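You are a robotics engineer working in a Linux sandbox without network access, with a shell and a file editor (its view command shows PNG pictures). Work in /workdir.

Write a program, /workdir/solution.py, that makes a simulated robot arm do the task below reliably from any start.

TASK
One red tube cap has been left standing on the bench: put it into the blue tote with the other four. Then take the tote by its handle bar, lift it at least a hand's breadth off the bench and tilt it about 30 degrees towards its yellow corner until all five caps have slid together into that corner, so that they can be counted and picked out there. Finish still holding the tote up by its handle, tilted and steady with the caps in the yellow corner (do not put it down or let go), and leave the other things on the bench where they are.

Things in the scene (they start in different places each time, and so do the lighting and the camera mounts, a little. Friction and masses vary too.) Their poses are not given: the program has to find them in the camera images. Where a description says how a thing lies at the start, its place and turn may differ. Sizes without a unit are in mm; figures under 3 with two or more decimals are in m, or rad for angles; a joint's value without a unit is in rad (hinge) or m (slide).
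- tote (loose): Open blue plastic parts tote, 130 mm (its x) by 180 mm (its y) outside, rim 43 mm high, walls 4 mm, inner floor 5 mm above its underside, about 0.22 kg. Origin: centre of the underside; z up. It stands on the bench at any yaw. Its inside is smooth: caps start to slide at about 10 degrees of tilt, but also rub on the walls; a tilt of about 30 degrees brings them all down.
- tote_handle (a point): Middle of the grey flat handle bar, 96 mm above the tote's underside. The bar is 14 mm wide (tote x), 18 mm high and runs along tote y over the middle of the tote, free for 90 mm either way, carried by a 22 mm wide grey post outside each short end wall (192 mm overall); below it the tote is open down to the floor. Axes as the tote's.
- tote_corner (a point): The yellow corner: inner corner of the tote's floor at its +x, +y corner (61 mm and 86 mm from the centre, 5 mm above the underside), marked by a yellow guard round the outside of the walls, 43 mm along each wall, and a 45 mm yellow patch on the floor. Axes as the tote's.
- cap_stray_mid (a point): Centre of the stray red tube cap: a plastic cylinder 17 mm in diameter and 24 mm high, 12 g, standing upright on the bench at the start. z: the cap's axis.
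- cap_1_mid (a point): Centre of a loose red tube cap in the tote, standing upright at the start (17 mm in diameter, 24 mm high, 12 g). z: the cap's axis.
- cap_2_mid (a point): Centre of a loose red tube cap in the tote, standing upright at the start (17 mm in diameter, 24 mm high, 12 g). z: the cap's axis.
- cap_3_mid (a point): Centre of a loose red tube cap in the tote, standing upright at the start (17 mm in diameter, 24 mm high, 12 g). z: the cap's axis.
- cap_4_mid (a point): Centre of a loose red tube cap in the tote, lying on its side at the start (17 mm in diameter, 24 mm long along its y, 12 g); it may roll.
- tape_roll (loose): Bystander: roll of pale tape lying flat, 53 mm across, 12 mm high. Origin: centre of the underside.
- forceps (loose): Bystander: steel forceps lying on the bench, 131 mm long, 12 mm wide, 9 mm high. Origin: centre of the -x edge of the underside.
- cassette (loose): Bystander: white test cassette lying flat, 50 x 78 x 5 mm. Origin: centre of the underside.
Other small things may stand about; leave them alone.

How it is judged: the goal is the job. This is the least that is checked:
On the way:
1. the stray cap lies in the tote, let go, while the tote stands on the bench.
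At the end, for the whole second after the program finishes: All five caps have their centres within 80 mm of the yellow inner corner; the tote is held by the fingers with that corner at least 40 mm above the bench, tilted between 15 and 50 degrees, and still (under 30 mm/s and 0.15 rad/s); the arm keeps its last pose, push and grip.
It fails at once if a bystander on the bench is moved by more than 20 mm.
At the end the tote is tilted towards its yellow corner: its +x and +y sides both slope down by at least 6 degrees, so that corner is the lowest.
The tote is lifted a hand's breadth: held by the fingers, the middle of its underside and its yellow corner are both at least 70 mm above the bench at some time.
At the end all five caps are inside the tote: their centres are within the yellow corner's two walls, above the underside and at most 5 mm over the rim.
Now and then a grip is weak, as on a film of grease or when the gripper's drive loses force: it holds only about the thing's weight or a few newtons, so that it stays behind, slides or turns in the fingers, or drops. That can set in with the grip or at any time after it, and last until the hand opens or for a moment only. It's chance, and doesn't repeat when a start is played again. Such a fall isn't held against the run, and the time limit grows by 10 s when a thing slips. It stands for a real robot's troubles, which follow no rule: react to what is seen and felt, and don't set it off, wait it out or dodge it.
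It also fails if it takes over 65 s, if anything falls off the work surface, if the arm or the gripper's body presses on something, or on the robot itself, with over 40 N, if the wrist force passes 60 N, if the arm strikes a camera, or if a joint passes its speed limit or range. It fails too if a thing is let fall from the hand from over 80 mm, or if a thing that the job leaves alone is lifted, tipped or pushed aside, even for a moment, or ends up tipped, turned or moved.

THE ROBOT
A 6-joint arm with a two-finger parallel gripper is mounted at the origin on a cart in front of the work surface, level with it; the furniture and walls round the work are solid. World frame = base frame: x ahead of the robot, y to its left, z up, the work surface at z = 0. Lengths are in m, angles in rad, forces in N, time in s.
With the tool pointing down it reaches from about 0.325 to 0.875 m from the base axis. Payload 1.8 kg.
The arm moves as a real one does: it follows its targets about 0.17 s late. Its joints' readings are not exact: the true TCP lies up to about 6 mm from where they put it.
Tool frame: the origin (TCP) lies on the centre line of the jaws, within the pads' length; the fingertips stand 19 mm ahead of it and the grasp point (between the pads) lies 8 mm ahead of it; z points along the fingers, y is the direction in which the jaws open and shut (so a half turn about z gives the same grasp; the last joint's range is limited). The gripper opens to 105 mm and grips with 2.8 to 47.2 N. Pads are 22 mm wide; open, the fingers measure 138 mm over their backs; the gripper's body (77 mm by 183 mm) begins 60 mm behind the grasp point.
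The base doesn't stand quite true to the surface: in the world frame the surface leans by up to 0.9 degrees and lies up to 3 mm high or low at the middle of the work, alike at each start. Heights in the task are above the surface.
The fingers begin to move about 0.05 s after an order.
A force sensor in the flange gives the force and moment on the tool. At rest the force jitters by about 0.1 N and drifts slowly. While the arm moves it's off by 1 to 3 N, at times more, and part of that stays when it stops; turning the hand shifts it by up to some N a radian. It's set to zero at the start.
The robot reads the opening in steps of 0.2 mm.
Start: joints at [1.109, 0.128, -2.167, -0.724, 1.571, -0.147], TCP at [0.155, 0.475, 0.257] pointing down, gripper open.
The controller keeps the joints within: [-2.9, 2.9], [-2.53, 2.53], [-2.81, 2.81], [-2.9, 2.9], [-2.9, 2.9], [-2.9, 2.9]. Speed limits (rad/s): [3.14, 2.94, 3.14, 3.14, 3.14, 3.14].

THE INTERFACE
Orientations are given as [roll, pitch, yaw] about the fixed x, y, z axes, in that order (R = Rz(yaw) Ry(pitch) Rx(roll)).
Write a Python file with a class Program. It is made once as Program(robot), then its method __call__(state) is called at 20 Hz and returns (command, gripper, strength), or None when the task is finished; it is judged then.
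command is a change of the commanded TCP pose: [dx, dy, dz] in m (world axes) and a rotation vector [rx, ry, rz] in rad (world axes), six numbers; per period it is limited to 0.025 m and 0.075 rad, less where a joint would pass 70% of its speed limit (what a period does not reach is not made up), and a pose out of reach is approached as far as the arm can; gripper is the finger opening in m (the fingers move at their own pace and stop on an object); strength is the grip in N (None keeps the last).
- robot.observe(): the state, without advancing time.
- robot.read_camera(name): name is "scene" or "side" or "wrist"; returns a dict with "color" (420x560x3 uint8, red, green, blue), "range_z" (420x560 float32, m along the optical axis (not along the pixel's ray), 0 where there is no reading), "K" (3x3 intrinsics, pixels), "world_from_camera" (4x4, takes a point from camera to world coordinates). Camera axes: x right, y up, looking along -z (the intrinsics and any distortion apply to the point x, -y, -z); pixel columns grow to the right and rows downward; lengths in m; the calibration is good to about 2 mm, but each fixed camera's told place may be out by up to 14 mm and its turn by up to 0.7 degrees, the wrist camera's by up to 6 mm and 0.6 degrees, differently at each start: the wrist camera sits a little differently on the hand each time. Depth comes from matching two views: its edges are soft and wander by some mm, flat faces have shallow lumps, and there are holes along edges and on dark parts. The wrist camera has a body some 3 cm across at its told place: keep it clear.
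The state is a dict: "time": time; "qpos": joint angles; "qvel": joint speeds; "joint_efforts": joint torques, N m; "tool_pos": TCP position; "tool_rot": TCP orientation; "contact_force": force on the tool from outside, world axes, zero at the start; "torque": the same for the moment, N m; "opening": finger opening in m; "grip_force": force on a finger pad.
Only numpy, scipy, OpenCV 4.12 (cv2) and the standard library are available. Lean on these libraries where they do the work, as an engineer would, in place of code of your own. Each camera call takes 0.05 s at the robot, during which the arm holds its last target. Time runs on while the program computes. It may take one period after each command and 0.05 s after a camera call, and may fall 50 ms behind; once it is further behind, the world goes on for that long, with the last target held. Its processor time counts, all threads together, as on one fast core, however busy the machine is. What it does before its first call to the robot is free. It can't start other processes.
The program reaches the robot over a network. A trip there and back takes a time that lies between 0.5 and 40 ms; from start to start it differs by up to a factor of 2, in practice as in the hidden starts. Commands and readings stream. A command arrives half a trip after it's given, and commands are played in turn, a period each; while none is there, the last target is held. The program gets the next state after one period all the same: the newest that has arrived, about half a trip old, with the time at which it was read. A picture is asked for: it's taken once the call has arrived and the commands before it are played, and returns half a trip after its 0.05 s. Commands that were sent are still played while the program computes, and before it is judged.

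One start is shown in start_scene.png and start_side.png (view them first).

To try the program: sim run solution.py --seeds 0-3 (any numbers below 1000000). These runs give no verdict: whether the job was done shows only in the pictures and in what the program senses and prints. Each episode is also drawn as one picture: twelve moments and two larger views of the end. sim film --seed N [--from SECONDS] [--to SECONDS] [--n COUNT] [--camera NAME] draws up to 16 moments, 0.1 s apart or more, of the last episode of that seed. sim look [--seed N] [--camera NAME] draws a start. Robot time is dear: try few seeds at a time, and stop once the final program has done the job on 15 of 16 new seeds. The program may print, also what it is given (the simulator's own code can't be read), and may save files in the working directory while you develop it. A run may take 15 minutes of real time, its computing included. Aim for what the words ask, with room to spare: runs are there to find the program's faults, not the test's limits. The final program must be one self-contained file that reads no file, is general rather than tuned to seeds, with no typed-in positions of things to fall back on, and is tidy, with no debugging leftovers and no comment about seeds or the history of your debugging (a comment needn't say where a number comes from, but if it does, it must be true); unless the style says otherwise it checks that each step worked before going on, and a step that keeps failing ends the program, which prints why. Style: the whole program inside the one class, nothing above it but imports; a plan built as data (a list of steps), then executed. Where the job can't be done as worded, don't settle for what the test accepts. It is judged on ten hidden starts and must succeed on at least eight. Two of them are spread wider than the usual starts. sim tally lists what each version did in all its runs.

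View /workdir/start_scene.png

View /workdir/start_side.png

```bash
cd /workdir; ls -la; sim --help; sim run --help; sim look --help; sim film --help; nproc; python3 -c "import matplotlib; print(1)"
```

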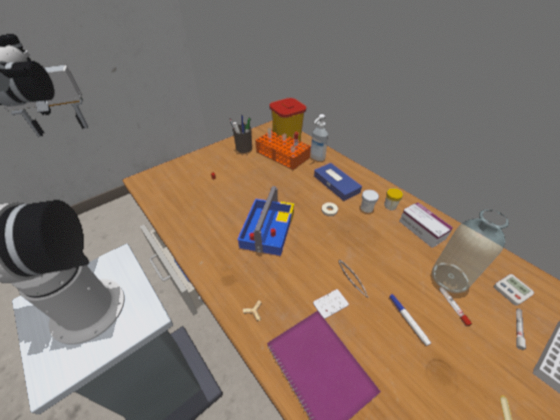

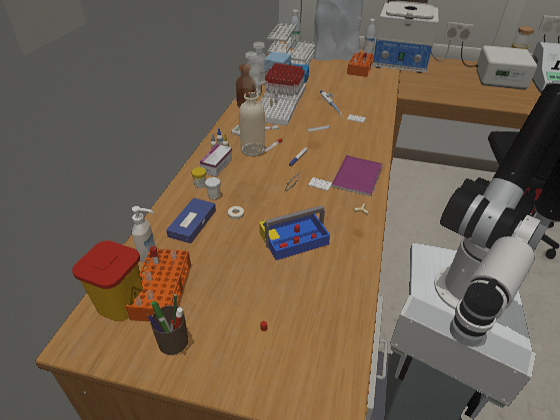

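```text
total 644
drwxr-xr-x  3 agent agent   4096 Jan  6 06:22 .
drwxr-xr-x 23 root  root    4096 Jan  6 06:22 ..
drwxr-xr-x  2 agent agent   4096 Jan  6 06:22 pics
-rw-r--r--  1 agent agent 310479 Jan  1  1970 start_scene.png
-rw-r--r--  1 agent agent 335599 Jan  1  1970 start_side.png
usage: sim [-h] {run,look,film,tally} ...

positional arguments:
  {run,look,film,tally}

options:
  -h, --help            show this help message and exit
usage: sim run [-h] [--seeds SEEDS] [--film] program

positional arguments:
  program

options:
  -h, --help     show this help message and exit
  --seeds SEEDS
  --film
usage: sim look [-h] [--seed SEED] [--camera CAMERA]

options:
  -h, --help       show this help message and exit
  --seed SEED
  --camera CAMERA
usage: sim film [-h] [--seed SEED] [--from START] [--to STOP] [--n N]
                [--camera CAMERA]

options:
  -h, --help       show this help message and exit
  --seed SEED
  --from START
  --to STOP
  --n N
  --camera CAMERA
4
Traceback (most recent call last):
  File "<string>", line 1, in <module>
    import matplotlib; print(1)
    ^^^^^^^^^^^^^^^^^
ModuleNotFoundError: No module named 'matplotlib'
```

```bash
cd /workdir; for s in 1 2 3 4 5 6; do sim look --seed $s; done; sim look --seed 1 --camera wrist; ls pics; sim tally
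```

```text
picture: /workdir/pics/look_1.png
picture: /workdir/pics/look_2.png
picture: /workdir/pics/look_3.png
picture: /workdir/pics/look_4.png
picture: /workdir/pics/look_5.png
picture: /workdir/pics/look_6.png
picture: /workdir/pics/look_7.png
look_1.png
look_2.png
look_3.png
look_4.png
look_5.png
look_6.png
look_7.png
no runs yet
```

```bash
cd /workdir; python3 -c "
import cv2,numpy as np
im=[cv2.imread(f'pics/look_{i}.png') for i in range(1,8)]
print([i.shape for i in im])
cv2.imwrite('m.png',np.vstack([np.hstack(im[0:3]),np.hstack(im[3:6])]))
"
```

View /workdir/m.png

View /workdir/pics/look_7.png

```text
[(420, 560, 3), (420, 560, 3), (420, 560, 3), (420, 560, 3), (420, 560, 3), (420, 560, 3), (420, 560, 3)]
```

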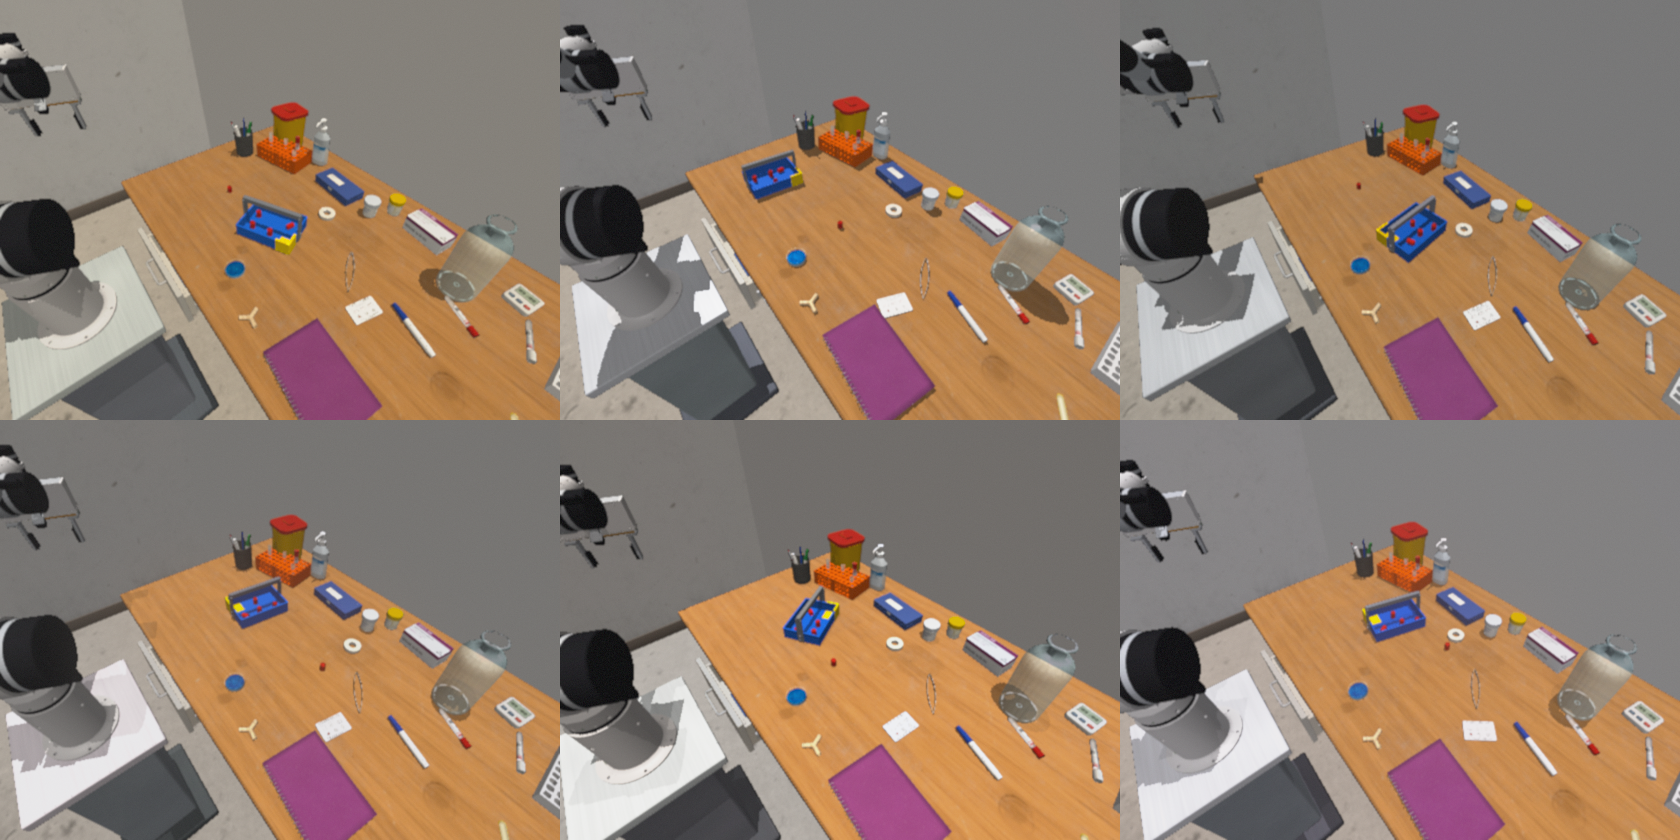

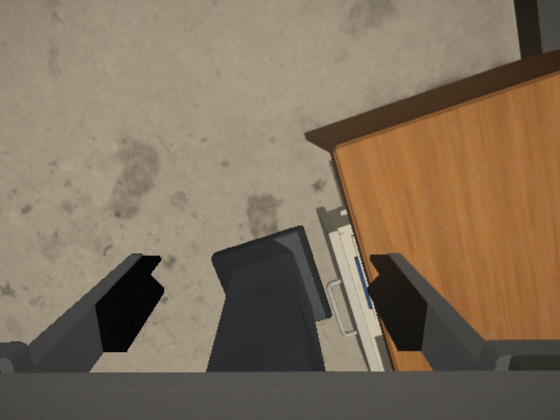

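```bash
mkdir -p /workdir/dev/data; cd /workdir; cat > dev/probe.py <<'E'
import numpy as np, pickle, os, time
from scipy.spatial.transform import Rotation as Ro
class Program:
    def __init__(s, robot):
        s.r=robot; s.log=[]; s.pics=[]
        s.st=robot.observe(); print(s.st)
        s.p=np.array(s.st['tool_pos']); s.R=Ro.from_euler('xyz',s.st['tool_rot'])
        s.g=s.run()
    def snap(s,n):
        s.pics.append((n,s.r.read_camera(n),s.r.observe()))
    def move(s,p,R,T):
        p0,R0=s.p.copy(),s.R; rv=(R*R0.inv()).as_rotvec(); n=int(T*20)
        for i in range(1,n+1):
            u=i/n; u=u*u*(3-2*u)
            pn=p0+u*(np.array(p)-p0); Rn=Ro.from_rotvec(u*rv)*R0
            c=np.r_[pn-s.p,(Rn*s.R.inv()).as_rotvec()]; s.p,s.R=pn,Rn
            yield c,0.105,None
        for i in range(12): yield np.zeros(6),0.105,None
    def run(s):
        for n in ('scene','side','wrist'): s.snap(n)
        D=lambda y,a=0,b=0:Ro.from_euler('xyz',[np.pi+a,b,y])
        y0=s.st['tool_rot'][2]
        for p,R in [((.45,.2,.3),D(y0)),((.5,.0,.3),D(y0-.8)),((.55,.15,.22),D(y0-1.6)),((.5,.1,.3),D(y0-1.2,.4,.3))]:
            yield from s.move(p,R,2)
            s.snap('wrist'); s.snap('scene'); s.snap('side')
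        pickle.dump((s.log,s.pics),open('/workdir/dev/data/p%d.pkl'%len(os.listdir('/workdir/dev/data')),'wb'))
    def __call__(s,st):
        s.log.append(st); return next(s.g,None)
E
sim run dev/probe.py --seeds 2; ls dev/data
```

```text
seed 2: ran (12.47 s)
  peaks (forces smoothed over 0.04 s; joint_speed as a share of its limit): {'wrist_N': 0.79, 'joint_speed': 0.26}
  printed:
    {'time': 0.0, 'qpos': array([ 1.10933558,  0.12879854, -2.16788998, -0.72373745,  1.57079166,
           -0.14667678]), 'qvel': array([-0.00116767, -0.00158518,  0.00231827,  0.00130467,  0.00195109,
           -0.00289048]), 'joint_efforts': array([-1.78582060e-01, -1.63110691e+01,  1.94687077e+01, -3.35174497e+00,
           -1.55683790e-02, -3.56129252e-02]), 'tool_pos': array([0.15454551, 0.47496125, 0.25658703]), 'tool_rot': array([-3.14128235e+00,  2.13229118e-03,  1.25601269e+00]), 'contact_force': array([0., 0., 0.]), 'torque': array([-0.0001735 ,  0.00164192,  0.00123816]), 'grip_force': 0.0, 'opening': 0.105324}
seed 2 drawn, picture: /workdir/pics/film_1_2.png
1 run
p0.pkl
```

```bash
cd /workdir; cat > dev/v.py <<'E'
import pickle,numpy as np,cv2
from scipy.spatial.transform import Rotation as Ro
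np.set_printoptions(precision=4,suppress=True,linewidth=150)
log,pics=pickle.load(open('dev/data/p0.pkl','rb'))
for n,c,st in pics:
    T=c['world_from_camera']
    print(n,st['time'],st['qpos'],st['tool_pos'],st['tool_rot'],st['contact_force'])
    if n=='wrist':
        H=np.eye(4);H[:3,:3]=Ro.from_euler('xyz',st['tool_rot']).as_matrix();H[:3,3]=st['tool_pos']
        print(np.linalg.inv(H)@T)
for n,c,st in pics[:3]: print(n,c.keys(),c['K'],c['world_from_camera'])
W=[c for n,c,_ in pics if n=='wrist'][1:]
rows=[np.hstack([c['color'][...,::-1] for c in W]),np.hstack([cv2.applyColorMap(np.clip(c['range_z']*500,0,255).astype(np.uint8),cv2.COLORMAP_TURBO) for c in W])]
cv2.imwrite('m.png',np.vstack(rows))
E
python3 dev/v.py
```

View /workdir/m.png

View /workdir/pics/film_1_2.png

```text
scene 0.05 [ 1.1093  0.1288 -2.1679 -0.7238  1.5708 -0.1467] [0.1546 0.475  0.2566] [-3.1413  0.0021  1.256 ] [-0.0084  0.0864 -0.1437]
side 0.1 [ 1.1093  0.1288 -2.1679 -0.7237  1.5708 -0.1467] [0.1545 0.475  0.2566] [-3.1413  0.0021  1.256 ] [ 0.1012 -0.088  -0.2553]
wrist 0.1583 [ 1.1093  0.1288 -2.1679 -0.7238  1.5708 -0.1467] [0.1545 0.4749 0.2566] [-3.1413  0.0022  1.256 ] [-0.2652  0.209   0.1149]
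[[-0.0011  0.9618  0.2737  0.0745]
 [ 1.      0.0009  0.0007  0.0003]
 [ 0.0004  0.2737 -0.9618 -0.1352]
 [ 0.      0.      0.      1.    ]]
wrist 2.8083 [ 0.2697  0.0315 -2.1068 -0.5691  1.5724 -0.9867] [0.4501 0.2006 0.301 ] [ 3.1411 -0.0022  1.2563] [-0.0552 -0.2471  0.2265]
[[-0.001   0.9618  0.2737  0.0745]
 [ 1.      0.0009  0.0006  0.0003]
 [ 0.0003  0.2737 -0.9618 -0.1352]
 [ 0.      0.      0.      1.    ]]
scene 2.8583 [ 0.2696  0.0316 -2.1067 -0.5691  1.5724 -0.9867] [0.4502 0.2006 0.3009] [ 3.1412 -0.0021  1.2563] [-0.2386  0.0343 -0.2683]
side 2.9083 [ 0.2695  0.0317 -2.1067 -0.5691  1.5723 -0.9867] [0.4502 0.2005 0.3009] [ 3.1412 -0.0021  1.2562] [-0.1874  0.0039 -0.2323]
wrist 5.5583 [-0.1459  0.0501 -2.0874 -0.5691  1.5724 -0.602 ] [0.5003 0.0007 0.3011] [-3.1416 -0.0029  0.4561] [-1.2909 -0.7289  0.2577]
[[-0.001   0.9618  0.2737  0.0745]
 [ 1.      0.0008  0.0006  0.0003]
 [ 0.0004  0.2737 -0.9618 -0.1352]
 [ 0.      0.      0.      1.    ]]
scene 5.6167 [-0.146   0.0501 -2.0874 -0.5691  1.5724 -0.6021] [0.5003 0.0007 0.3011] [ 3.1416 -0.0029  0.4561] [-1.3277 -1.0166  0.1935]
side 5.6667 [-0.146   0.05   -2.0874 -0.5691  1.5724 -0.602 ] [0.5003 0.0006 0.3011] [ 3.1415 -0.0029  0.456 ] [-1.198  -1.1477 -0.0727]
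wrist 8.3167 [ 0.1388  0.3529 -2.0099 -0.7937  1.5694  0.4829] [0.5502 0.1504 0.221 ] [ 3.1411 -0.0022 -0.3441] [-2.4788 -1.145   0.019 ]
[[-0.0011  0.9618  0.2738  0.0745]
 [ 1.      0.001   0.0007  0.0004]
 [ 0.0004  0.2738 -0.9618 -0.1351]
 [ 0.      0.      0.      1.    ]]
scene 8.3667 [ 0.1388  0.3529 -2.0099 -0.7938  1.5693  0.4829] [0.5502 0.1504 0.221 ] [ 3.1412 -0.0023 -0.3441] [-2.6681 -0.9354  0.1155]
side 8.4167 [ 0.1389  0.3529 -2.0099 -0.7938  1.5694  0.4829] [0.5502 0.1504 0.221 ] [ 3.1412 -0.0023 -0.3441] [-2.6285 -1.1233  0.0019]
wrist 11.075 [-0.0831  0.1647 -1.7918 -0.0358  1.9261 -0.1411] [0.5002 0.1005 0.301 ] [-2.7422  0.2978  0.0552] [-1.3511 -1.2659 -0.8393]
[[-0.001   0.9618  0.2737  0.0745]
 [ 1.      0.0009  0.0007  0.0003]
 [ 0.0004  0.2737 -0.9618 -0.1352]
 [ 0.      0.      0.      1.    ]]
scene 11.125 [-0.0832  0.1647 -1.7918 -0.0358  1.9261 -0.141 ] [0.5002 0.1005 0.301 ] [-2.7422  0.2978  0.0551] [-1.4479 -1.3888 -0.7651]
side 11.175 [-0.0832  0.1647 -1.7918 -0.0358  1.9261 -0.1411] [0.5002 0.1005 0.301 ] [-2.7422  0.2978  0.0552] [-1.6134 -1.4096 -0.8123]
scene dict_keys(['color', 'range_z', 'K', 'world_from_camera']) [[287.4527   0.     281.7356]
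 [  0.     287.4527 211.0158]
 [  0.       0.       1.    ]] [[ 0.7887  0.4342 -0.4352  0.1638]
 [-0.6148  0.5491 -0.5662 -0.592 ]
 [-0.0069  0.7141  0.7     0.6704]
 [ 0.      0.      0.      1.    ]]
side dict_keys(['color', 'range_z', 'K', 'world_from_camera']) [[428.0766   0.     283.5058]
 [  0.     428.0766 208.8358]
 [  0.       0.       1.    ]] [[-0.9795  0.1209 -0.161   0.3584]
 [-0.201  -0.6311  0.7492  0.9039]
 [-0.011   0.7662  0.6424  0.9303]
 [ 0.      0.      0.      1.    ]]
wrist dict_keys(['color', 'range_z', 'K', 'world_from_camera']) [[328.7039   0.     276.8468]
 [  0.     328.7039 208.9036]
 [  0.       0.       1.    ]] [[ 0.9505  0.2984  0.0863  0.1781]
 [-0.3106  0.9137  0.2619  0.5459]
 [-0.0007 -0.2758  0.9612  0.3916]
 [ 0.      0.      0.      1.    ]]
```

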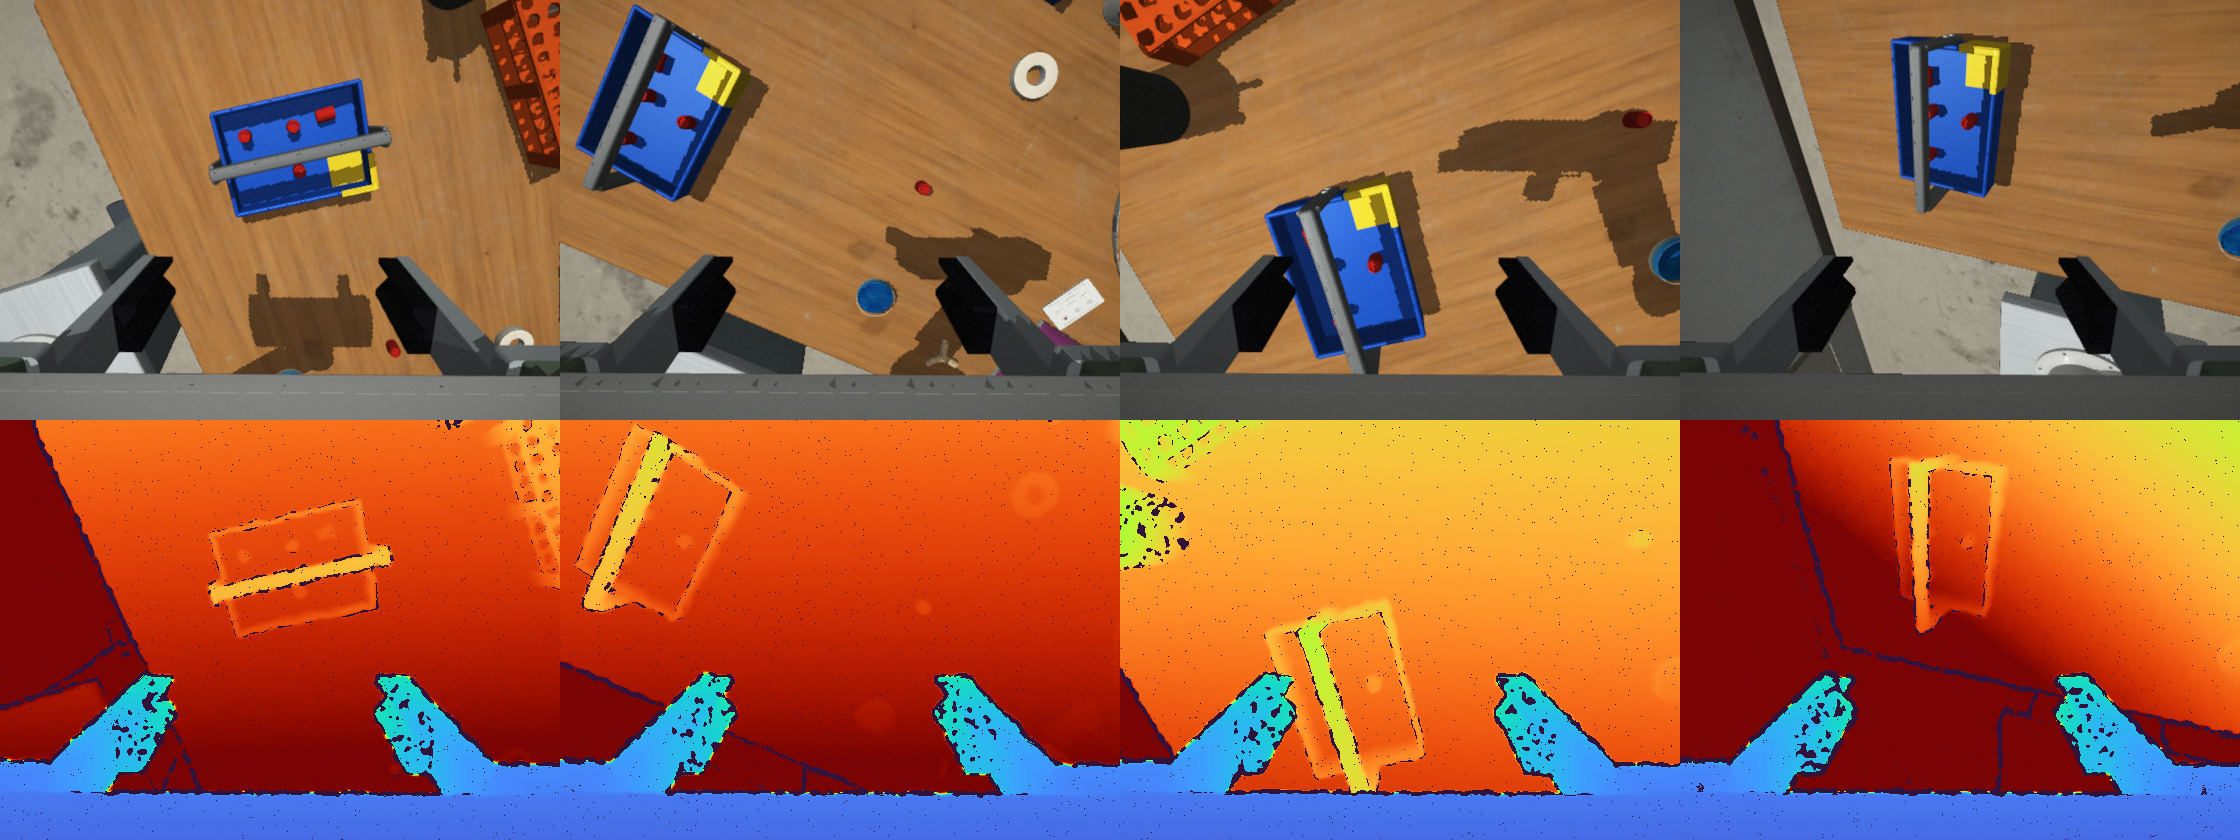

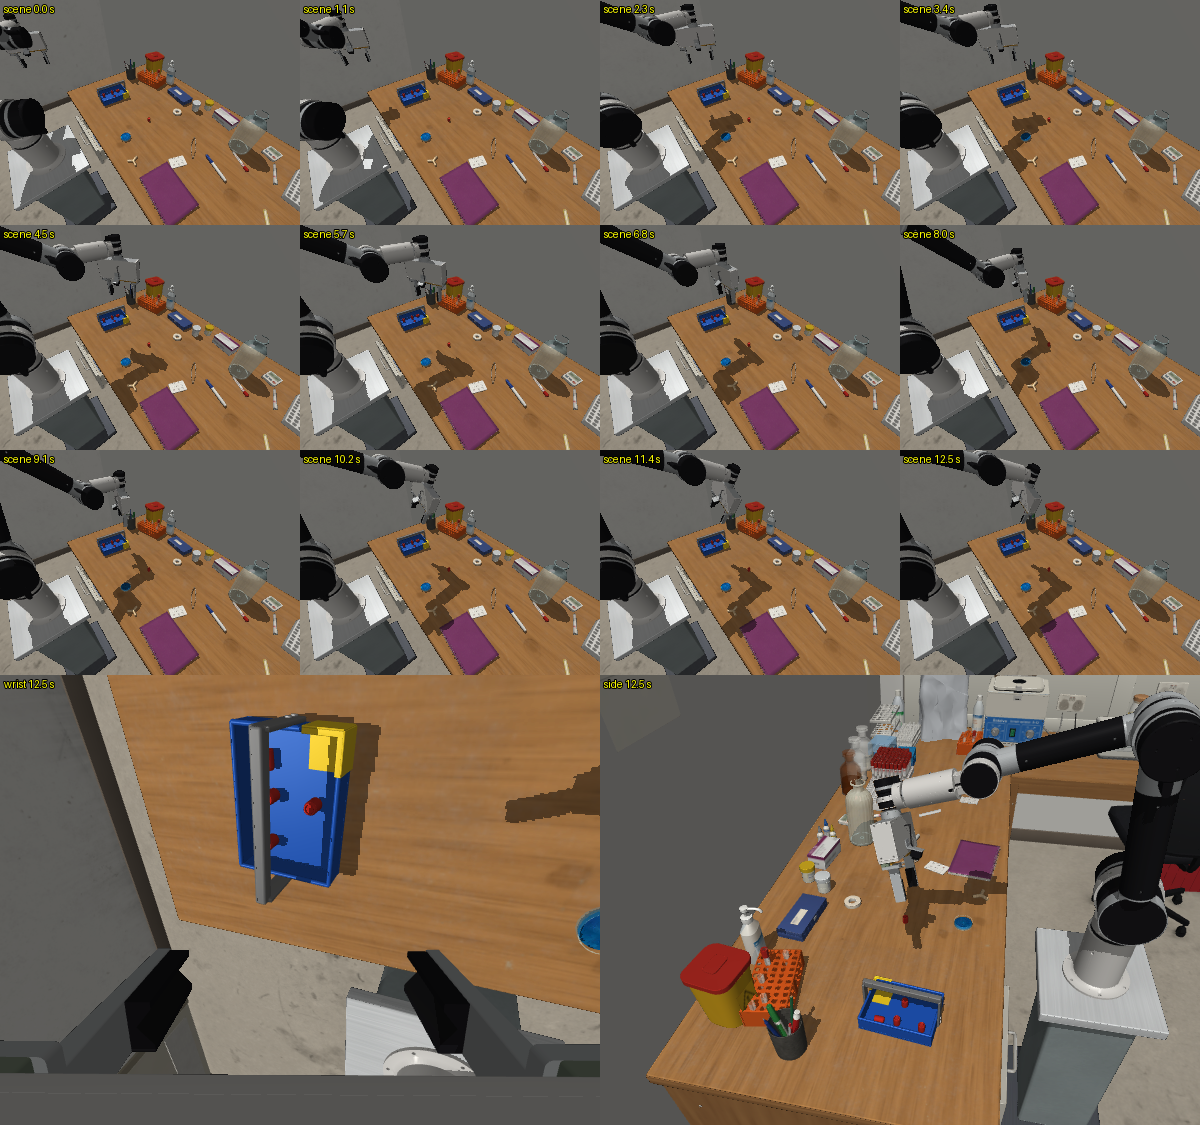

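```bash
cd /workdir; cat > dev/probe2.py <<'E'
import numpy as np, pickle, os
class Program:
    def __init__(s, robot):
        s.r=robot
    def __call__(s,st):
        pics=[(n,s.r.read_camera(n),s.r.observe()) for n in ('scene','side','wrist')]
        pickle.dump(([],pics),open('/workdir/dev/data/s_%d.pkl'%(pics[0][1]['K'][0,0]*1000),'wb'))
        print(int(pics[0][1]['K'][0,0]*1000))
E
sim run dev/probe2.py --seeds 0,1,3,4,5,6,7,8 2>&1 | grep -v peaks | tail -40; ls dev/data
cat > dev/k.py <<'E'
import pickle,numpy as np
from scipy.spatial.transform import Rotation as Ro
from scipy.optimize import least_squares
log,pics=pickle.load(open('dev/data/p0.pkl','rb'))
Q=np.array([s['qpos'] for s in log]);P=np.array([s['tool_pos'] for s in log]);R=Ro.from_euler('xyz',[s['tool_rot'] for s in log]).as_matrix()
def f(x):
    d1,a2,a3,d4,d5,d6,a1=x
    a=Q[:,1];b=a-Q[:,2];c=b+Q[:,3]
    r=a1+a2*np.sin(a)+a3*np.sin(b)+d5*np.sin(c); z=d1+a2*np.cos(a)+a3*np.cos(b)+d5*np.cos(c)
    p=np.c_[r*np.cos(Q[:,0])-d4*np.sin(Q[:,0]),r*np.sin(Q[:,0])+d4*np.cos(Q[:,0]),z]+d6*R[:,:,2]
    return (p-P).ravel()
r=least_squares(f,[.15,.4,.4,.1,.1,.3,0]);print(r.x,np.abs(r.fun).max())
for s in log[::6]: print(round(s['time'],2),s['tool_pos'].round(4),s['contact_force'].round(2),s['torque'].round(3))
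E
python3 dev/k.py
```

```text
seed 0: ran (1.45 s)
  printed:
    287452
seed 1: ran (1.46 s)
  printed:
    287452
seed 3: ran (1.45 s)
  printed:
    287452
seed 4: ran (1.45 s)
  printed:
    287452
seed 5: ran (1.45 s)
  printed:
    287452
seed 6: ran (1.46 s)
  printed:
    287452
seed 7: ran (1.45 s)
  printed:
    287452
seed 8: ran (1.45 s)
  printed:
    287452
8 run
p0.pkl
s_287452.pkl
[2.76990000e-01 3.93670000e-01 3.21170000e-01 7.31000000e-02
 2.03750000e-01 1.97180000e-01 1.06557822e-10] 5.908434852486266e-11
0.0 [0.1545 0.475  0.2566] [0. 0. 0.] [-0.     0.002  0.001]
0.46 [0.1593 0.4735 0.2585] [-0.5   0.35 -0.97] [ 0.016  0.033 -0.029]
0.76 [0.1933 0.4426 0.2652] [-0.24 -0.12 -0.22] [ 0.015  0.02  -0.009]
1.06 [0.2481 0.3922 0.2737] [-0.77 -0.37  0.32] [0.007 0.001 0.002]
1.36 [0.3117 0.3308 0.2816] [-0.65 -0.57 -1.25] [ 0.012 -0.011  0.002]
1.66 [0.3724 0.2705 0.291 ] [-0.62 -0.41 -0.26] [-0.001 -0.004 -0.005]
1.96 [0.4217 0.2241 0.299 ] [-0.48 -0.17  0.17] [-0.014 -0.015 -0.006]
2.26 [0.4473 0.2019 0.301 ] [-0.16 -0.17  0.1 ] [-0.007 -0.012 -0.008]
2.56 [0.4499 0.2007 0.3012] [-0.02 -0.12 -0.02] [-0.012  0.001 -0.003]
3.01 [0.4502 0.2005 0.3009] [-0.07 -0.25 -0.25] [-0.008  0.    -0.004]
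3.31 [0.4539 0.1921 0.3009] [ 0.16 -0.63  0.26] [ 0.022  0.001 -0.003]
3.61 [0.4609 0.1639 0.3009] [-0.58 -0.36  0.2 ] [-0.004 -0.007 -0.01 ]
3.91 [0.4698 0.1236 0.3011] [-0.44  0.37  0.74] [ 0.007  0.006 -0.012]
4.21 [0.4792 0.0792 0.301 ] [-0.84 -0.02  0.28] [-0.004 -0.016 -0.018]
4.51 [0.4889 0.0389 0.3007] [-1.96 -0.43  0.84] [-0.002 -0.034 -0.015]
4.81 [0.4975 0.0103 0.3005] [-0.55 -0.24 -0.63] [-0.01  -0.019 -0.02 ]
5.11 [0.5001 0.0009 0.3008] [-0.93 -1.25 -0.41] [ 0.003 -0.002 -0.016]
5.41 [0.5003 0.0007 0.301 ] [-1.08 -0.59  0.16] [ 0.005  0.    -0.025]
5.87 [0.5003 0.0006 0.3006] [-1.37 -1.37  0.24] [ 0.004 -0.005 -0.03 ]
6.17 [0.5039 0.0085 0.294 ] [-1.36 -1.48  0.35] [-0.003 -0.02  -0.026]
6.47 [0.5118 0.0329 0.2804] [-1.24 -0.79  0.5 ] [ 0.005 -0.037 -0.024]
6.77 [0.5225 0.0645 0.2632] [-0.66 -0.88 -0.27] [-0.    -0.026 -0.013]
7.07 [0.5337 0.0974 0.2454] [-2.28 -1.04  0.01] [ 0.024 -0.053 -0.042]
7.37 [0.5431 0.1255 0.23  ] [-2.81 -0.78  0.23] [ 0.001 -0.02  -0.022]
7.67 [0.5489 0.143  0.2206] [-2.21 -0.96 -0.07] [ 0.003 -0.042 -0.033]
7.97 [0.5502 0.1494 0.2207] [-2.4  -1.28  0.19] [ 0.007 -0.03  -0.039]
8.27 [0.5502 0.1503 0.221 ] [-2.71 -0.84  0.08] [-0.01  -0.029 -0.027]
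8.72 [0.5501 0.1518 0.2211] [-1.99 -1.24  0.09] [ 0.005 -0.059 -0.024]
9.02 [0.5435 0.1463 0.2301] [-3.01 -1.13 -0.04] [-0.036 -0.047 -0.034]
9.32 [0.5347 0.1358 0.2459] [-2.45 -1.2  -0.38] [-0.083 -0.075 -0.032]
9.62 [0.5239 0.1248 0.2636] [-2.22 -1.33 -0.86] [-0.148 -0.112 -0.019]
9.92 [0.5133 0.1139 0.2808] [-2.19 -1.91 -0.66] [-0.198 -0.159 -0.026]
10.22 [0.505  0.1054 0.2943] [-1.77 -1.43 -0.53] [-0.222 -0.194 -0.019]
10.52 [0.5008 0.1011 0.3006] [-1.62 -1.24 -1.15] [-0.254 -0.206 -0.032]
10.82 [0.5002 0.1006 0.301 ] [-1.35 -1.4  -0.91] [-0.244 -0.207 -0.024]
```

```bash
cd /workdir; cat > dev/c.py <<'E'
import pickle,numpy as np,cv2
from scipy.spatial.transform import Rotation as Ro
np.set_printoptions(precision=4,suppress=True,linewidth=150)
def cloud(c,T=None):
    K=c['K'];z=c['range_z'];v,u=np.indices(z.shape)
    p=np.dstack([(u-K[0,2])/K[0,0]*z,-(v-K[1,2])/K[1,1]*z,-z])
    T=c['world_from_camera'] if T is None else T
    return p@T[:3,:3].T+T[:3,3],z>0
def toolT(st):
    H=np.eye(4);H[:3,:3]=Ro.from_euler('xyz',st['tool_rot']).as_matrix();H[:3,3]=st['tool_pos'];return H
E
cat > dev/v.py <<'E'
from c import *
rows=[];fr=[]
for f in ('p0','s_287452'):
    log,pics=pickle.load(open(f'dev/data/{f}.pkl','rb'))
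    row=[]
    for n,c,st in pics[:2]:
        P,ok=cloud(c); m=ok&(P[...,0]>.2)&(P[...,0]<1)&(P[...,1]>-.4)&(P[...,1]<.6)&(P[...,2]>-.05)&(P[...,2]<.3)
        p=P[m];col=c['color'][m][:,::-1];o=np.argsort(p[:,2]);p=p[o];col=col[o]
        a=np.zeros((500,400,3),np.uint8);h=np.zeros((500,400),np.uint8)
        i=((.6-p[:,1])*500).astype(int);j=((p[:,0]-.2)*500).astype(int)
        a[i,j]=col;h[i,j]=np.clip((p[:,2]+.02)*2000,1,255)
        row+=[a,cv2.applyColorMap(h,cv2.COLORMAP_TURBO)]
    rows.append(np.hstack(row))
    n,c,st=pics[2]
    M=np.linalg.inv(toolT(st))@c['world_from_camera'];print(M,c['K'],st['opening'])
    P,ok=cloud(c,M)
    fr.append(cv2.resize(c['color'][230:390,60:500,::-1],None,fx=4,fy=4,interpolation=cv2.INTER_NEAREST))
    m=ok&(c['range_z']<.2);p=P[m]
    for z in np.arange(-.06,.025,.005):
        for s in (1,-1):
            q=p[(p[:,2]>z)&(p[:,2]<z+.005)&(p[:,1]*s>0.04)]
            if len(q):print('%.3f'%z,len(q),np.percentile(q[:,0],[3,50,97])*1e3,np.percentile(q[:,1],[3,50,97])*1e3,end=' | ')
        print()
cv2.imwrite('m.png',np.vstack(rows));cv2.imwrite('m2.png',np.vstack(fr))
E
python3 dev/v.py
```

View /workdir/m.png

View /workdir/m2.png

```text
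[[-0.0011  0.9618  0.2737  0.0745]
 [ 1.      0.0009  0.0007  0.0003]
 [ 0.0004  0.2737 -0.9618 -0.1352]
 [ 0.      0.      0.      1.    ]] [[328.7039   0.     276.8468]
 [  0.     328.7039 208.9036]
 [  0.       0.       1.    ]] 0.105324
-0.060 404 [ 2.8989  7.9108 13.6238] [54.2077 60.9289 75.9881] | -0.060 461 [ 3.367  10.1508 14.4356] [-74.6747 -63.165  -55.8129] | 
-0.055 428 [-0.7309  5.1757  9.649 ] [58.4302 60.9747 77.0318] | -0.055 457 [-0.7229  5.9549  9.7851] [-73.3481 -62.8863 -59.9073] | 
-0.050 586 [-5.2877  4.3636  6.3661] [59.1496 60.5149 67.3333] | -0.050 553 [-5.2427  5.1162  7.3217] [-70.8084 -62.8702 -60.8532] | 
-0.045 587 [-10.0305   2.4315   6.4203] [59.7089 60.668  67.8459] | -0.045 614 [-8.9684  2.3356  7.0881] [-69.6564 -62.7702 -61.6293] | 
-0.040 630 [-13.1529   0.3986   6.6533] [59.5513 60.6066 68.5561] | -0.040 607 [-12.3368   0.7664   6.958 ] [-69.7396 -62.7885 -61.9313] | 
-0.035 570 [-13.9815  -0.7322   6.2472] [59.4885 60.3725 74.0377] | -0.035 571 [-12.9471   0.5731   7.4048] [-69.0106 -62.6857 -61.8839] | 
-0.030 1105 [-13.9017  -1.3958   6.2462] [52.0935 58.5899 65.4646] | -0.030 1068 [-13.2834  -1.1679   6.8513] [-68.4165 -61.2655 -54.6908] | 
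-0.025 533 [-16.3923  -0.5967   6.1739] [51.6198 55.9584 70.5407] | -0.025 567 [-17.5788   0.6666   6.9379] [-70.0199 -58.5725 -53.9181] | 
-0.020 437 [-18.992    4.8013   6.4197] [51.9123 55.9967 71.0849] | -0.020 439 [-14.9033   0.0703   7.1511] [-70.6491 -57.6643 -53.7499] | 
-0.015 381 [-16.846   -4.564    6.4216] [51.7557 54.9824 71.1123] | -0.015 463 [-23.3088   4.7974   6.9852] [-68.8716 -57.865  -53.3786] | 
-0.010 318 [-16.7943   3.9295   6.0887] [51.4931 55.2548 70.2943] | -0.010 434 [-16.4482   3.7233   7.243 ] [-71.8727 -57.3501 -53.4149] | 
-0.005 322 [-19.8452   4.3742   6.223 ] [51.5523 55.2687 69.7976] | -0.005 346 [-16.8103   5.3086   7.1599] [-69.1347 -57.1854 -53.5195] | 
-0.000 323 [-19.0552   1.4407   6.011 ] [52.0133 55.6761 69.7263] | -0.000 253 [-17.1868  -5.7354   7.3893] [-79.3526 -56.6247 -53.8992] | 
0.005 290 [-22.1973   3.0221   6.0682] [51.6436 55.6364 76.8398] | 0.005 249 [-18.9412   2.0429   7.3583] [-75.2123 -57.1532 -53.7454] | 
0.010 225 [-19.591    4.6315   6.282 ] [51.5681 55.4877 70.162 ] | 0.010 196 [-14.7527   5.3828   7.001 ] [-74.5535 -57.9402 -53.7773] | 
0.015 84 [-25.5351  -0.5163   5.564 ] [52.276  56.2942 69.0875] | 0.015 61 [-23.338    3.8993   6.5944] [-76.0317 -59.0248 -54.4913] | 
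0.020 37 [-45.3617  -7.2745   3.8476] [53.9999 58.7839 71.1108] | 0.020 31 [-38.798    2.158    4.9005] [-95.9265 -61.1897 -58.5341] | 
[[-0.0011  0.9618  0.2737  0.0745]
 [ 1.      0.0009  0.0007  0.0004]
 [ 0.0004  0.2737 -0.9618 -0.1351]
 [ 0.      0.      0.      1.    ]] [[328.7039   0.     276.8468]
 [  0.     328.7039 208.9036]
 [  0.       0.       1.    ]] 0.105324
-0.060 360 [ 6.5295 11.1327 17.5852] [51.6654 58.4632 74.6274] | -0.060 306 [ 6.3608 10.0407 17.0978] [-72.8073 -65.4716 -45.8289] | 
-0.055 490 [ 2.781   9.9998 13.3263] [56.108  58.1594 69.5614] | -0.055 559 [ 2.9626  9.7065 11.8157] [-72.9852 -65.5767 -62.566 ] | 
-0.050 557 [-0.9752  8.8018 11.4337] [57.0843 58.5069 66.1323] | -0.050 583 [-2.0376  8.2496 11.1175] [-71.4836 -65.253  -63.3705] | 
-0.045 614 [-4.6939  6.2883 11.4316] [57.2241 58.3539 66.3872] | -0.045 666 [-5.1929  5.4032 10.9475] [-73.6139 -65.1006 -63.977 ] | 
-0.040 611 [-7.3577  5.6246 11.3809] [57.2613 58.1187 68.9476] | -0.040 642 [-8.515   3.679  10.9009] [-71.7484 -64.8917 -64.0024] | 
-0.035 556 [-8.8245  5.2229 11.4203] [57.1748 58.1201 67.7184] | -0.035 605 [-10.0609   4.2388  10.9616] [-73.58   -64.761  -63.7814] | 
-0.030 1234 [-8.7614  3.9481 11.1994] [49.4637 54.9274 63.1384] | -0.030 1287 [-9.7537  2.5673 10.8024] [-69.0988 -61.6203 -56.2403] | 
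-0.025 510 [-13.0782   9.3961  11.4873] [49.0636 53.1738 66.1469] | -0.025 509 [-13.7319   7.0241  10.7642] [-73.652  -59.8616 -55.7549] | 
-0.020 393 [-10.8149   7.4025  11.0823] [49.2723 52.6869 67.8354] | -0.020 456 [-15.3217   6.9655  10.6874] [-72.8738 -59.8298 -55.8042] | 
-0.015 388 [-16.0876   5.6016  11.2052] [49.2985 52.9525 66.8088] | -0.015 406 [-11.5389   9.1845  10.601 ] [-71.3758 -60.4638 -56.2322] | 
-0.010 315 [-20.2034   9.7931  11.4822] [49.2956 52.9107 69.1853] | -0.010 340 [-11.1121   8.0788  10.637 ] [-74.7072 -60.288  -56.5745] | 
-0.005 323 [-10.1402   9.5173  11.415 ] [49.6516 53.3339 69.0405] | -0.005 277 [-12.478   -2.8535  10.2705] [-76.339  -60.086  -56.4956] | 
-0.000 305 [-18.8304   9.66    11.8212] [49.7664 53.6445 67.5121] | -0.000 199 [-16.2035   8.3905  10.2703] [-83.8321 -59.7761 -56.5745] | 
0.005 215 [-23.7054   4.5799  11.6533] [49.8955 52.5102 66.8501] | 0.005 243 [-24.9117   5.3171  10.5526] [-79.1443 -59.0109 -56.1374] | 
0.010 151 [-23.0372   9.2176  11.2872] [49.6987 53.5404 75.725 ] | 0.010 181 [-33.0551  -3.4585  10.4419] [-80.8157 -59.7752 -56.41  ] | 
0.015 57 [-30.3366   5.2755   9.8266] [50.7261 55.3273 77.5408] | 0.015 62 [-33.7467  -4.0619   8.8692] [-84.6795 -61.2705 -57.3132] | 
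0.020 24 [-22.7761   4.1098   8.1796] [51.9469 56.0062 85.3505] | 0.020 38 [-50.2304  -8.0755   7.1418] [-93.2218 -64.0758 -59.4478] |
```

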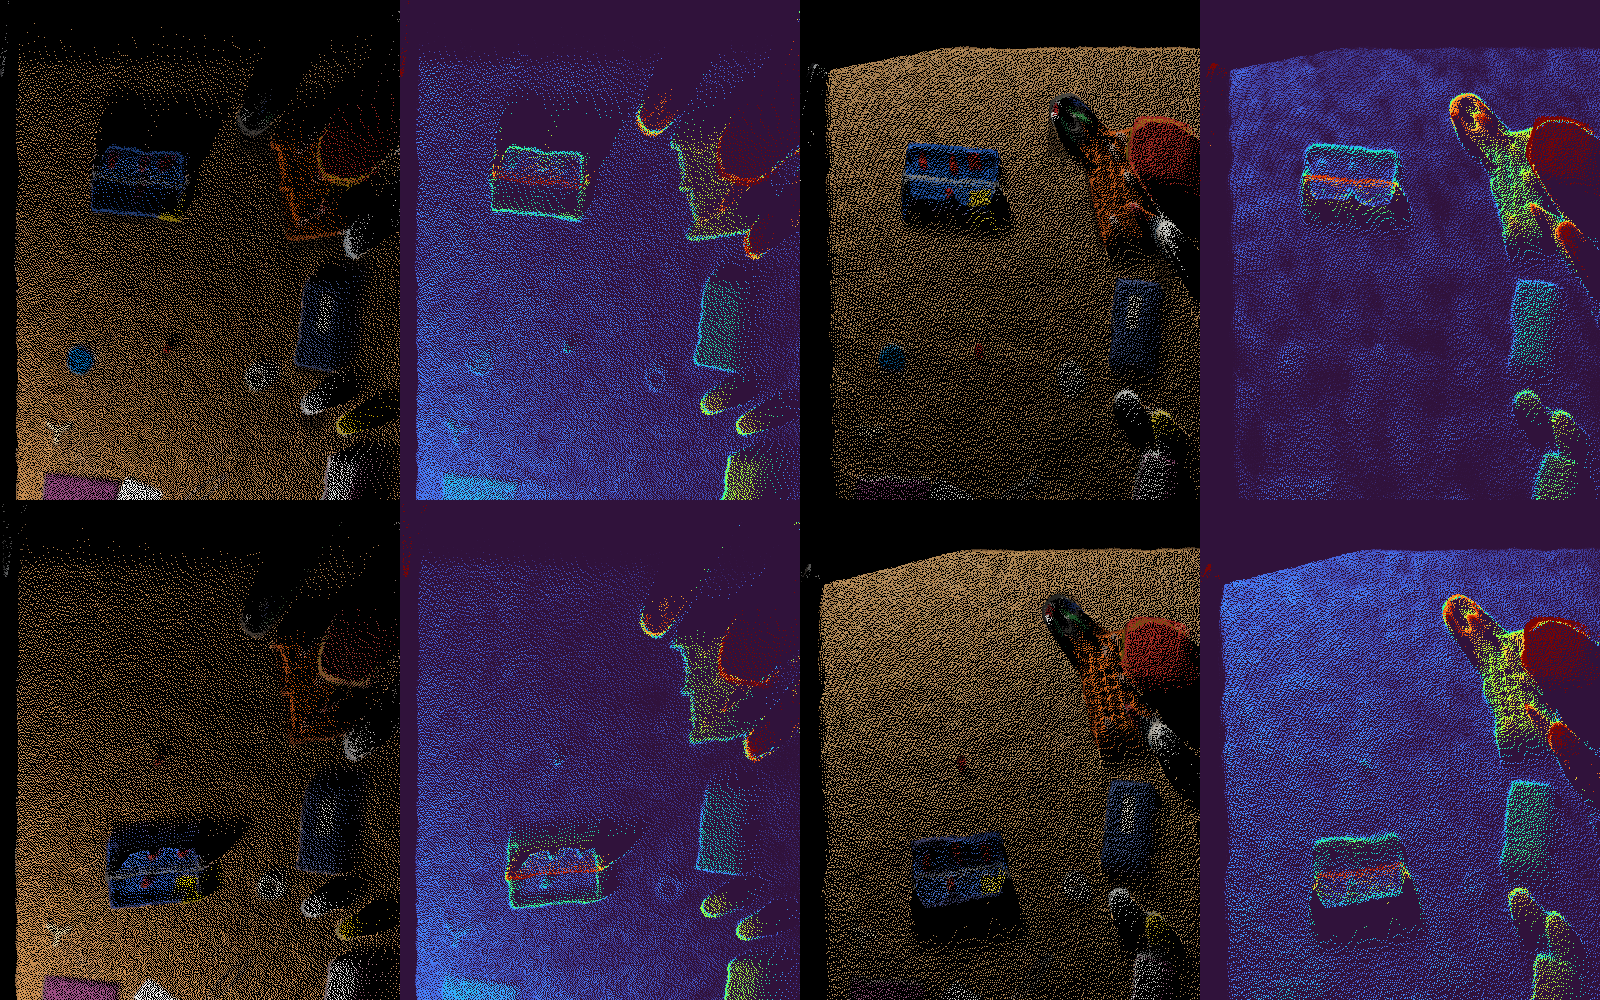

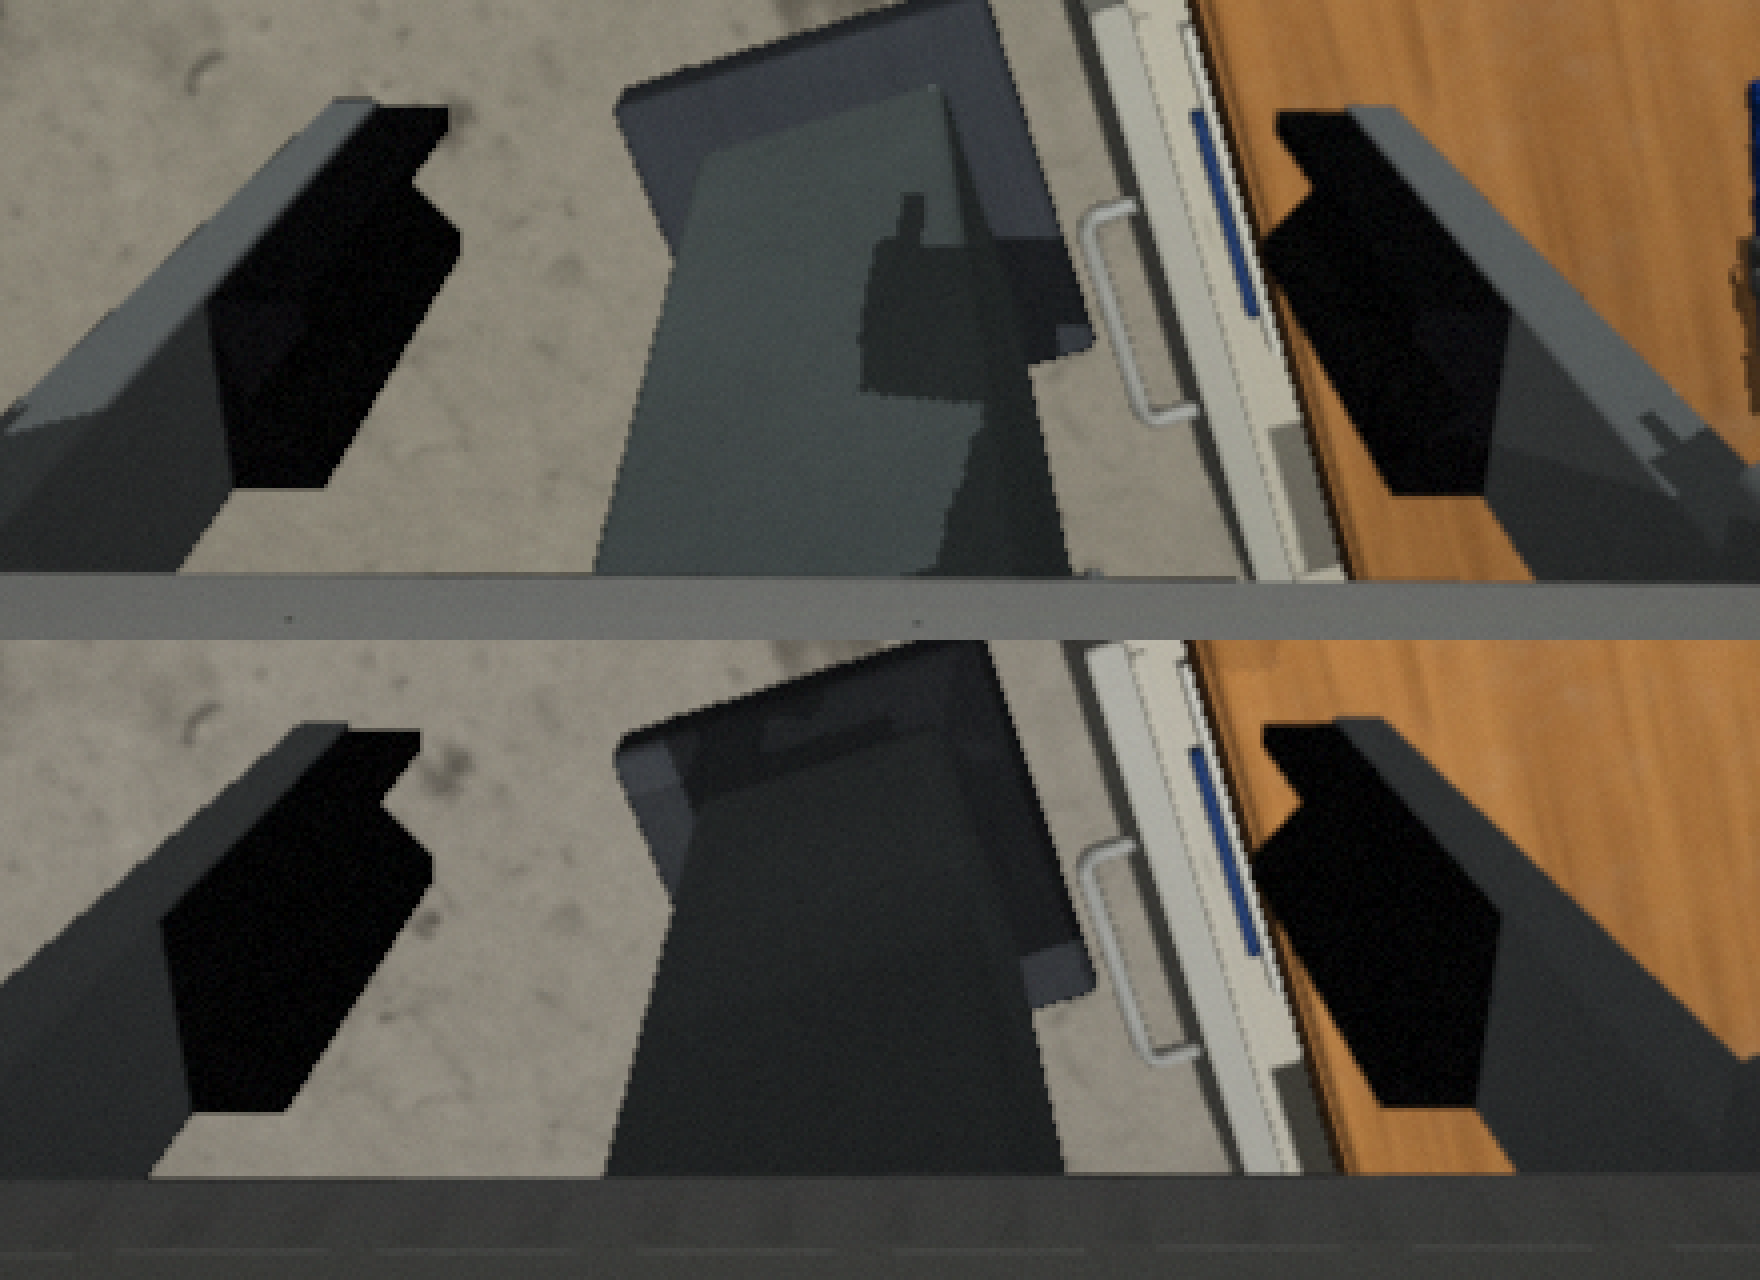

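```bash
cd /workdir; cat > dev/v.py <<'E'
from c import *
from scipy.optimize import least_squares
# pad corners read off the 4x crops: tip-front-inner L/R, back-rear-inner L/R, back-rear-outer L/R, back-front-outer L/R
obs={'p0':[(447,107),(1275,113),(325,488),(1392,495),(233,488),(1484,496),(207,300),(1511,310),(461,236),(1262,240)],
's_287452':[(420,92),(1263,86),(286,471),(1383,467),(192,471),(1476,467),(162,277),(1501,272),(433,219),(1251,215)]}
for f in obs:
    log,pics=pickle.load(open(f'dev/data/{f}.pkl','rb'))
    n,c,st=pics[2];K=c['K']
    M=np.linalg.inv(toolT(st))@c['world_from_camera']
    uv=np.array(obs[f])/4+[60,230]-.5
    def res(x):
        zb,t=x[6],x[7];h=st['opening']/2
        X=np.array([(a,s*b,z) for a,b,z in[(.011,h,.019),(-.011,h,zb),(-.011,h+t,zb),(.011,h+t,zb)] for s in(-1,1)])
        R=Ro.from_rotvec(x[3:6]).as_matrix()@M[:3,:3]
        p=(X-M[:3,3]-x[:3])@R
        e=np.c_[K[0,2]+K[0,0]*p[:,0]/-p[:,2],K[1,2]-K[1,1]*p[:,1]/-p[:,2]]-uv[:8]
        return np.r_[e.ravel(),x[3:6]*100]
    r=least_squares(res,[0,0,0,0,0,0,-.028,.008]);print(r.x*1e3,np.abs(r.fun).max())
    P,ok=cloud(c,M);p=P[ok&(c['range_z']<.2)]
    side=[np.median(p[(p[:,2]>-.047)&(p[:,2]<-.036)&(p[:,1]*s>.05)&(p[:,1]*s<.07),1]) for s in(1,-1)];print(side);p[:,1]-=np.mean(side)
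    a=np.abs(p[:,1])
    q=p[(a>.055)&(a<.058)&(p[:,2]>-.042)&(p[:,2]<-.015)];print('zb',np.percentile(q[:,2],[10,25,50,75]))
    q=p[(a>.056)&(a<.064)&(p[:,2]>-.018)&(p[:,2]<.01)];print('xf',np.percentile(q[:,0],[10,25,50,75,90]))
    for row in (376,385,400,415): print(row,np.median(P[row,200:360][ok[row,200:360]],axis=0))
    for n,c,st in pics[:2]+pics[3:4]:
        hsv=cv2.cvtColor(c['color'],cv2.COLOR_RGB2HSV);P,ok=cloud(c)
        m=((hsv[...,0]<6)|(hsv[...,0]>172))&(hsv[...,1]>140)&(hsv[...,2]>35)
        k,l,s,_=cv2.connectedComponentsWithStats(m.astype(np.uint8))
        for i in range(1,k):
            b=(l==i)&ok
            if b.sum()>3:
                x=np.median(P[b],axis=0)
                if x[2]<.06 and x[2]>-.03:print(n,s[i,4],int(s[i,4]*(np.median(c['range_z'][b])/c['K'][0,0]*1e3)**2),x,P[b][:,2].max().round(3),np.median(hsv[b],axis=0))
E
python3 dev/v.py
```

```text
[  5.5821   0.467    0.6142   1.5698  -0.9377  -6.9313 -24.6578   9.3239] 1.5307627543397189
[np.float64(0.060634652852752643), np.float64(-0.06278872104231828)]
zb [-0.0266 -0.026  -0.024  -0.0202]
xf [-0.0081 -0.006   0.0054  0.0062  0.0067]
376 [ 0.0155  0.0005 -0.0716]
385 [ 0.017   0.0008 -0.0757]
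400 [ 0.017   0.0008 -0.0798]
415 [ 0.0168  0.0009 -0.0832]
scene 15 223 [0.5273 0.2733 0.0091] 0.012 [175. 197. 148.]
scene 15 212 [0.4848 0.2658 0.0159] 0.021 [173. 196. 123.]
scene 14 189 [0.4224 0.2707 0.019 ] 0.024 [ 88.5 194.5 132.5]
scene 23 224 [ 0.5321 -0.1017  0.0125] 0.02 [  3. 200. 130.]
scene 60 343 [ 0.6934 -0.6101  0.0048] 0.01 [  2. 210. 176.]
side 10 177 [ 0.7191 -0.6207 -0.0115] -0.005 [  1.  211.5 148. ]
side 82 980 [-0.2446 -0.4444  0.0474] 0.28 [179. 194. 129.]
side 32 334 [ 0.5573 -0.0996 -0.0036] 0.002 [  1. 204. 144.]
side 48 335 [0.4975 0.2155 0.0057] 0.02 [  2. 209. 142.]
side 46 298 [0.5477 0.2762 0.0112] 0.024 [  2. 208. 188.]
side 50 324 [0.5057 0.272  0.0077] 0.019 [  2.  212.5 151.5]
side 50 316 [0.4458 0.2776 0.0055] 0.012 [  2.  209.5 151. ]
wrist 238 370 [0.5314 0.2553 0.0092] 0.015 [  1. 218. 176.]
wrist 132 202 [0.4887 0.2538 0.0169] 0.02 [  1.  217.  179.5]
wrist 131 202 [0.4275 0.2611 0.0179] 0.022 [  1. 218. 178.]
wrist 133 217 [0.479  0.1985 0.0189] 0.059 [  1. 217. 120.]
wrist 166 390 [ 0.5364 -0.1079  0.0092] 0.017 [  1. 217. 112.]
[  0.4025   3.434    2.6026  -0.4868   5.9435   3.1622 -24.2113   9.3669] 1.3093605534659218
[np.float64(0.05826929761331611), np.float64(-0.06497033111893097)]
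zb [-0.0288 -0.0282 -0.0258 -0.0211]
xf [-0.0031 -0.0014  0.0098  0.0105  0.011 ]
376 [ 0.0218  0.0007 -0.0783]
385 [ 0.0218  0.0008 -0.0806]
400 [ 0.0218  0.0008 -0.0844]
415 [ 0.0216  0.0009 -0.0875]
scene 11 128 [0.5143 0.0723 0.0118] 0.015 [  4. 191. 142.]
scene 23 225 [ 0.5613 -0.109   0.0098] 0.025 [  2.  188.5 183. ]
scene 21 190 [ 0.503  -0.115   0.0151] 0.029 [  2.5 179.5 154.5]
scene 24 199 [ 0.4883 -0.1693  0.0163] 0.022 [  2.5 179.  152.5]
scene 59 328 [ 0.6923 -0.6191  0.0056] 0.01 [  2. 211. 172.]
side 12 205 [ 0.7083 -0.62    0.0046] 0.009 [  3.  176.5 137. ]
side 26 273 [ 0.5017 -0.1654  0.0157] 0.024 [  3.  185.  112.5]
side 14 140 [ 0.5727 -0.1077  0.016 ] 0.027 [  4.  205.5 177.5]
side 19 182 [ 0.5133 -0.0978  0.0309] 0.04 [  3. 197. 149.]
side 13 128 [ 0.4532 -0.1228  0.0148] 0.021 [  3. 195. 153.]
side 39 313 [0.5239 0.0773 0.0061] 0.016 [  2. 206. 100.]
```

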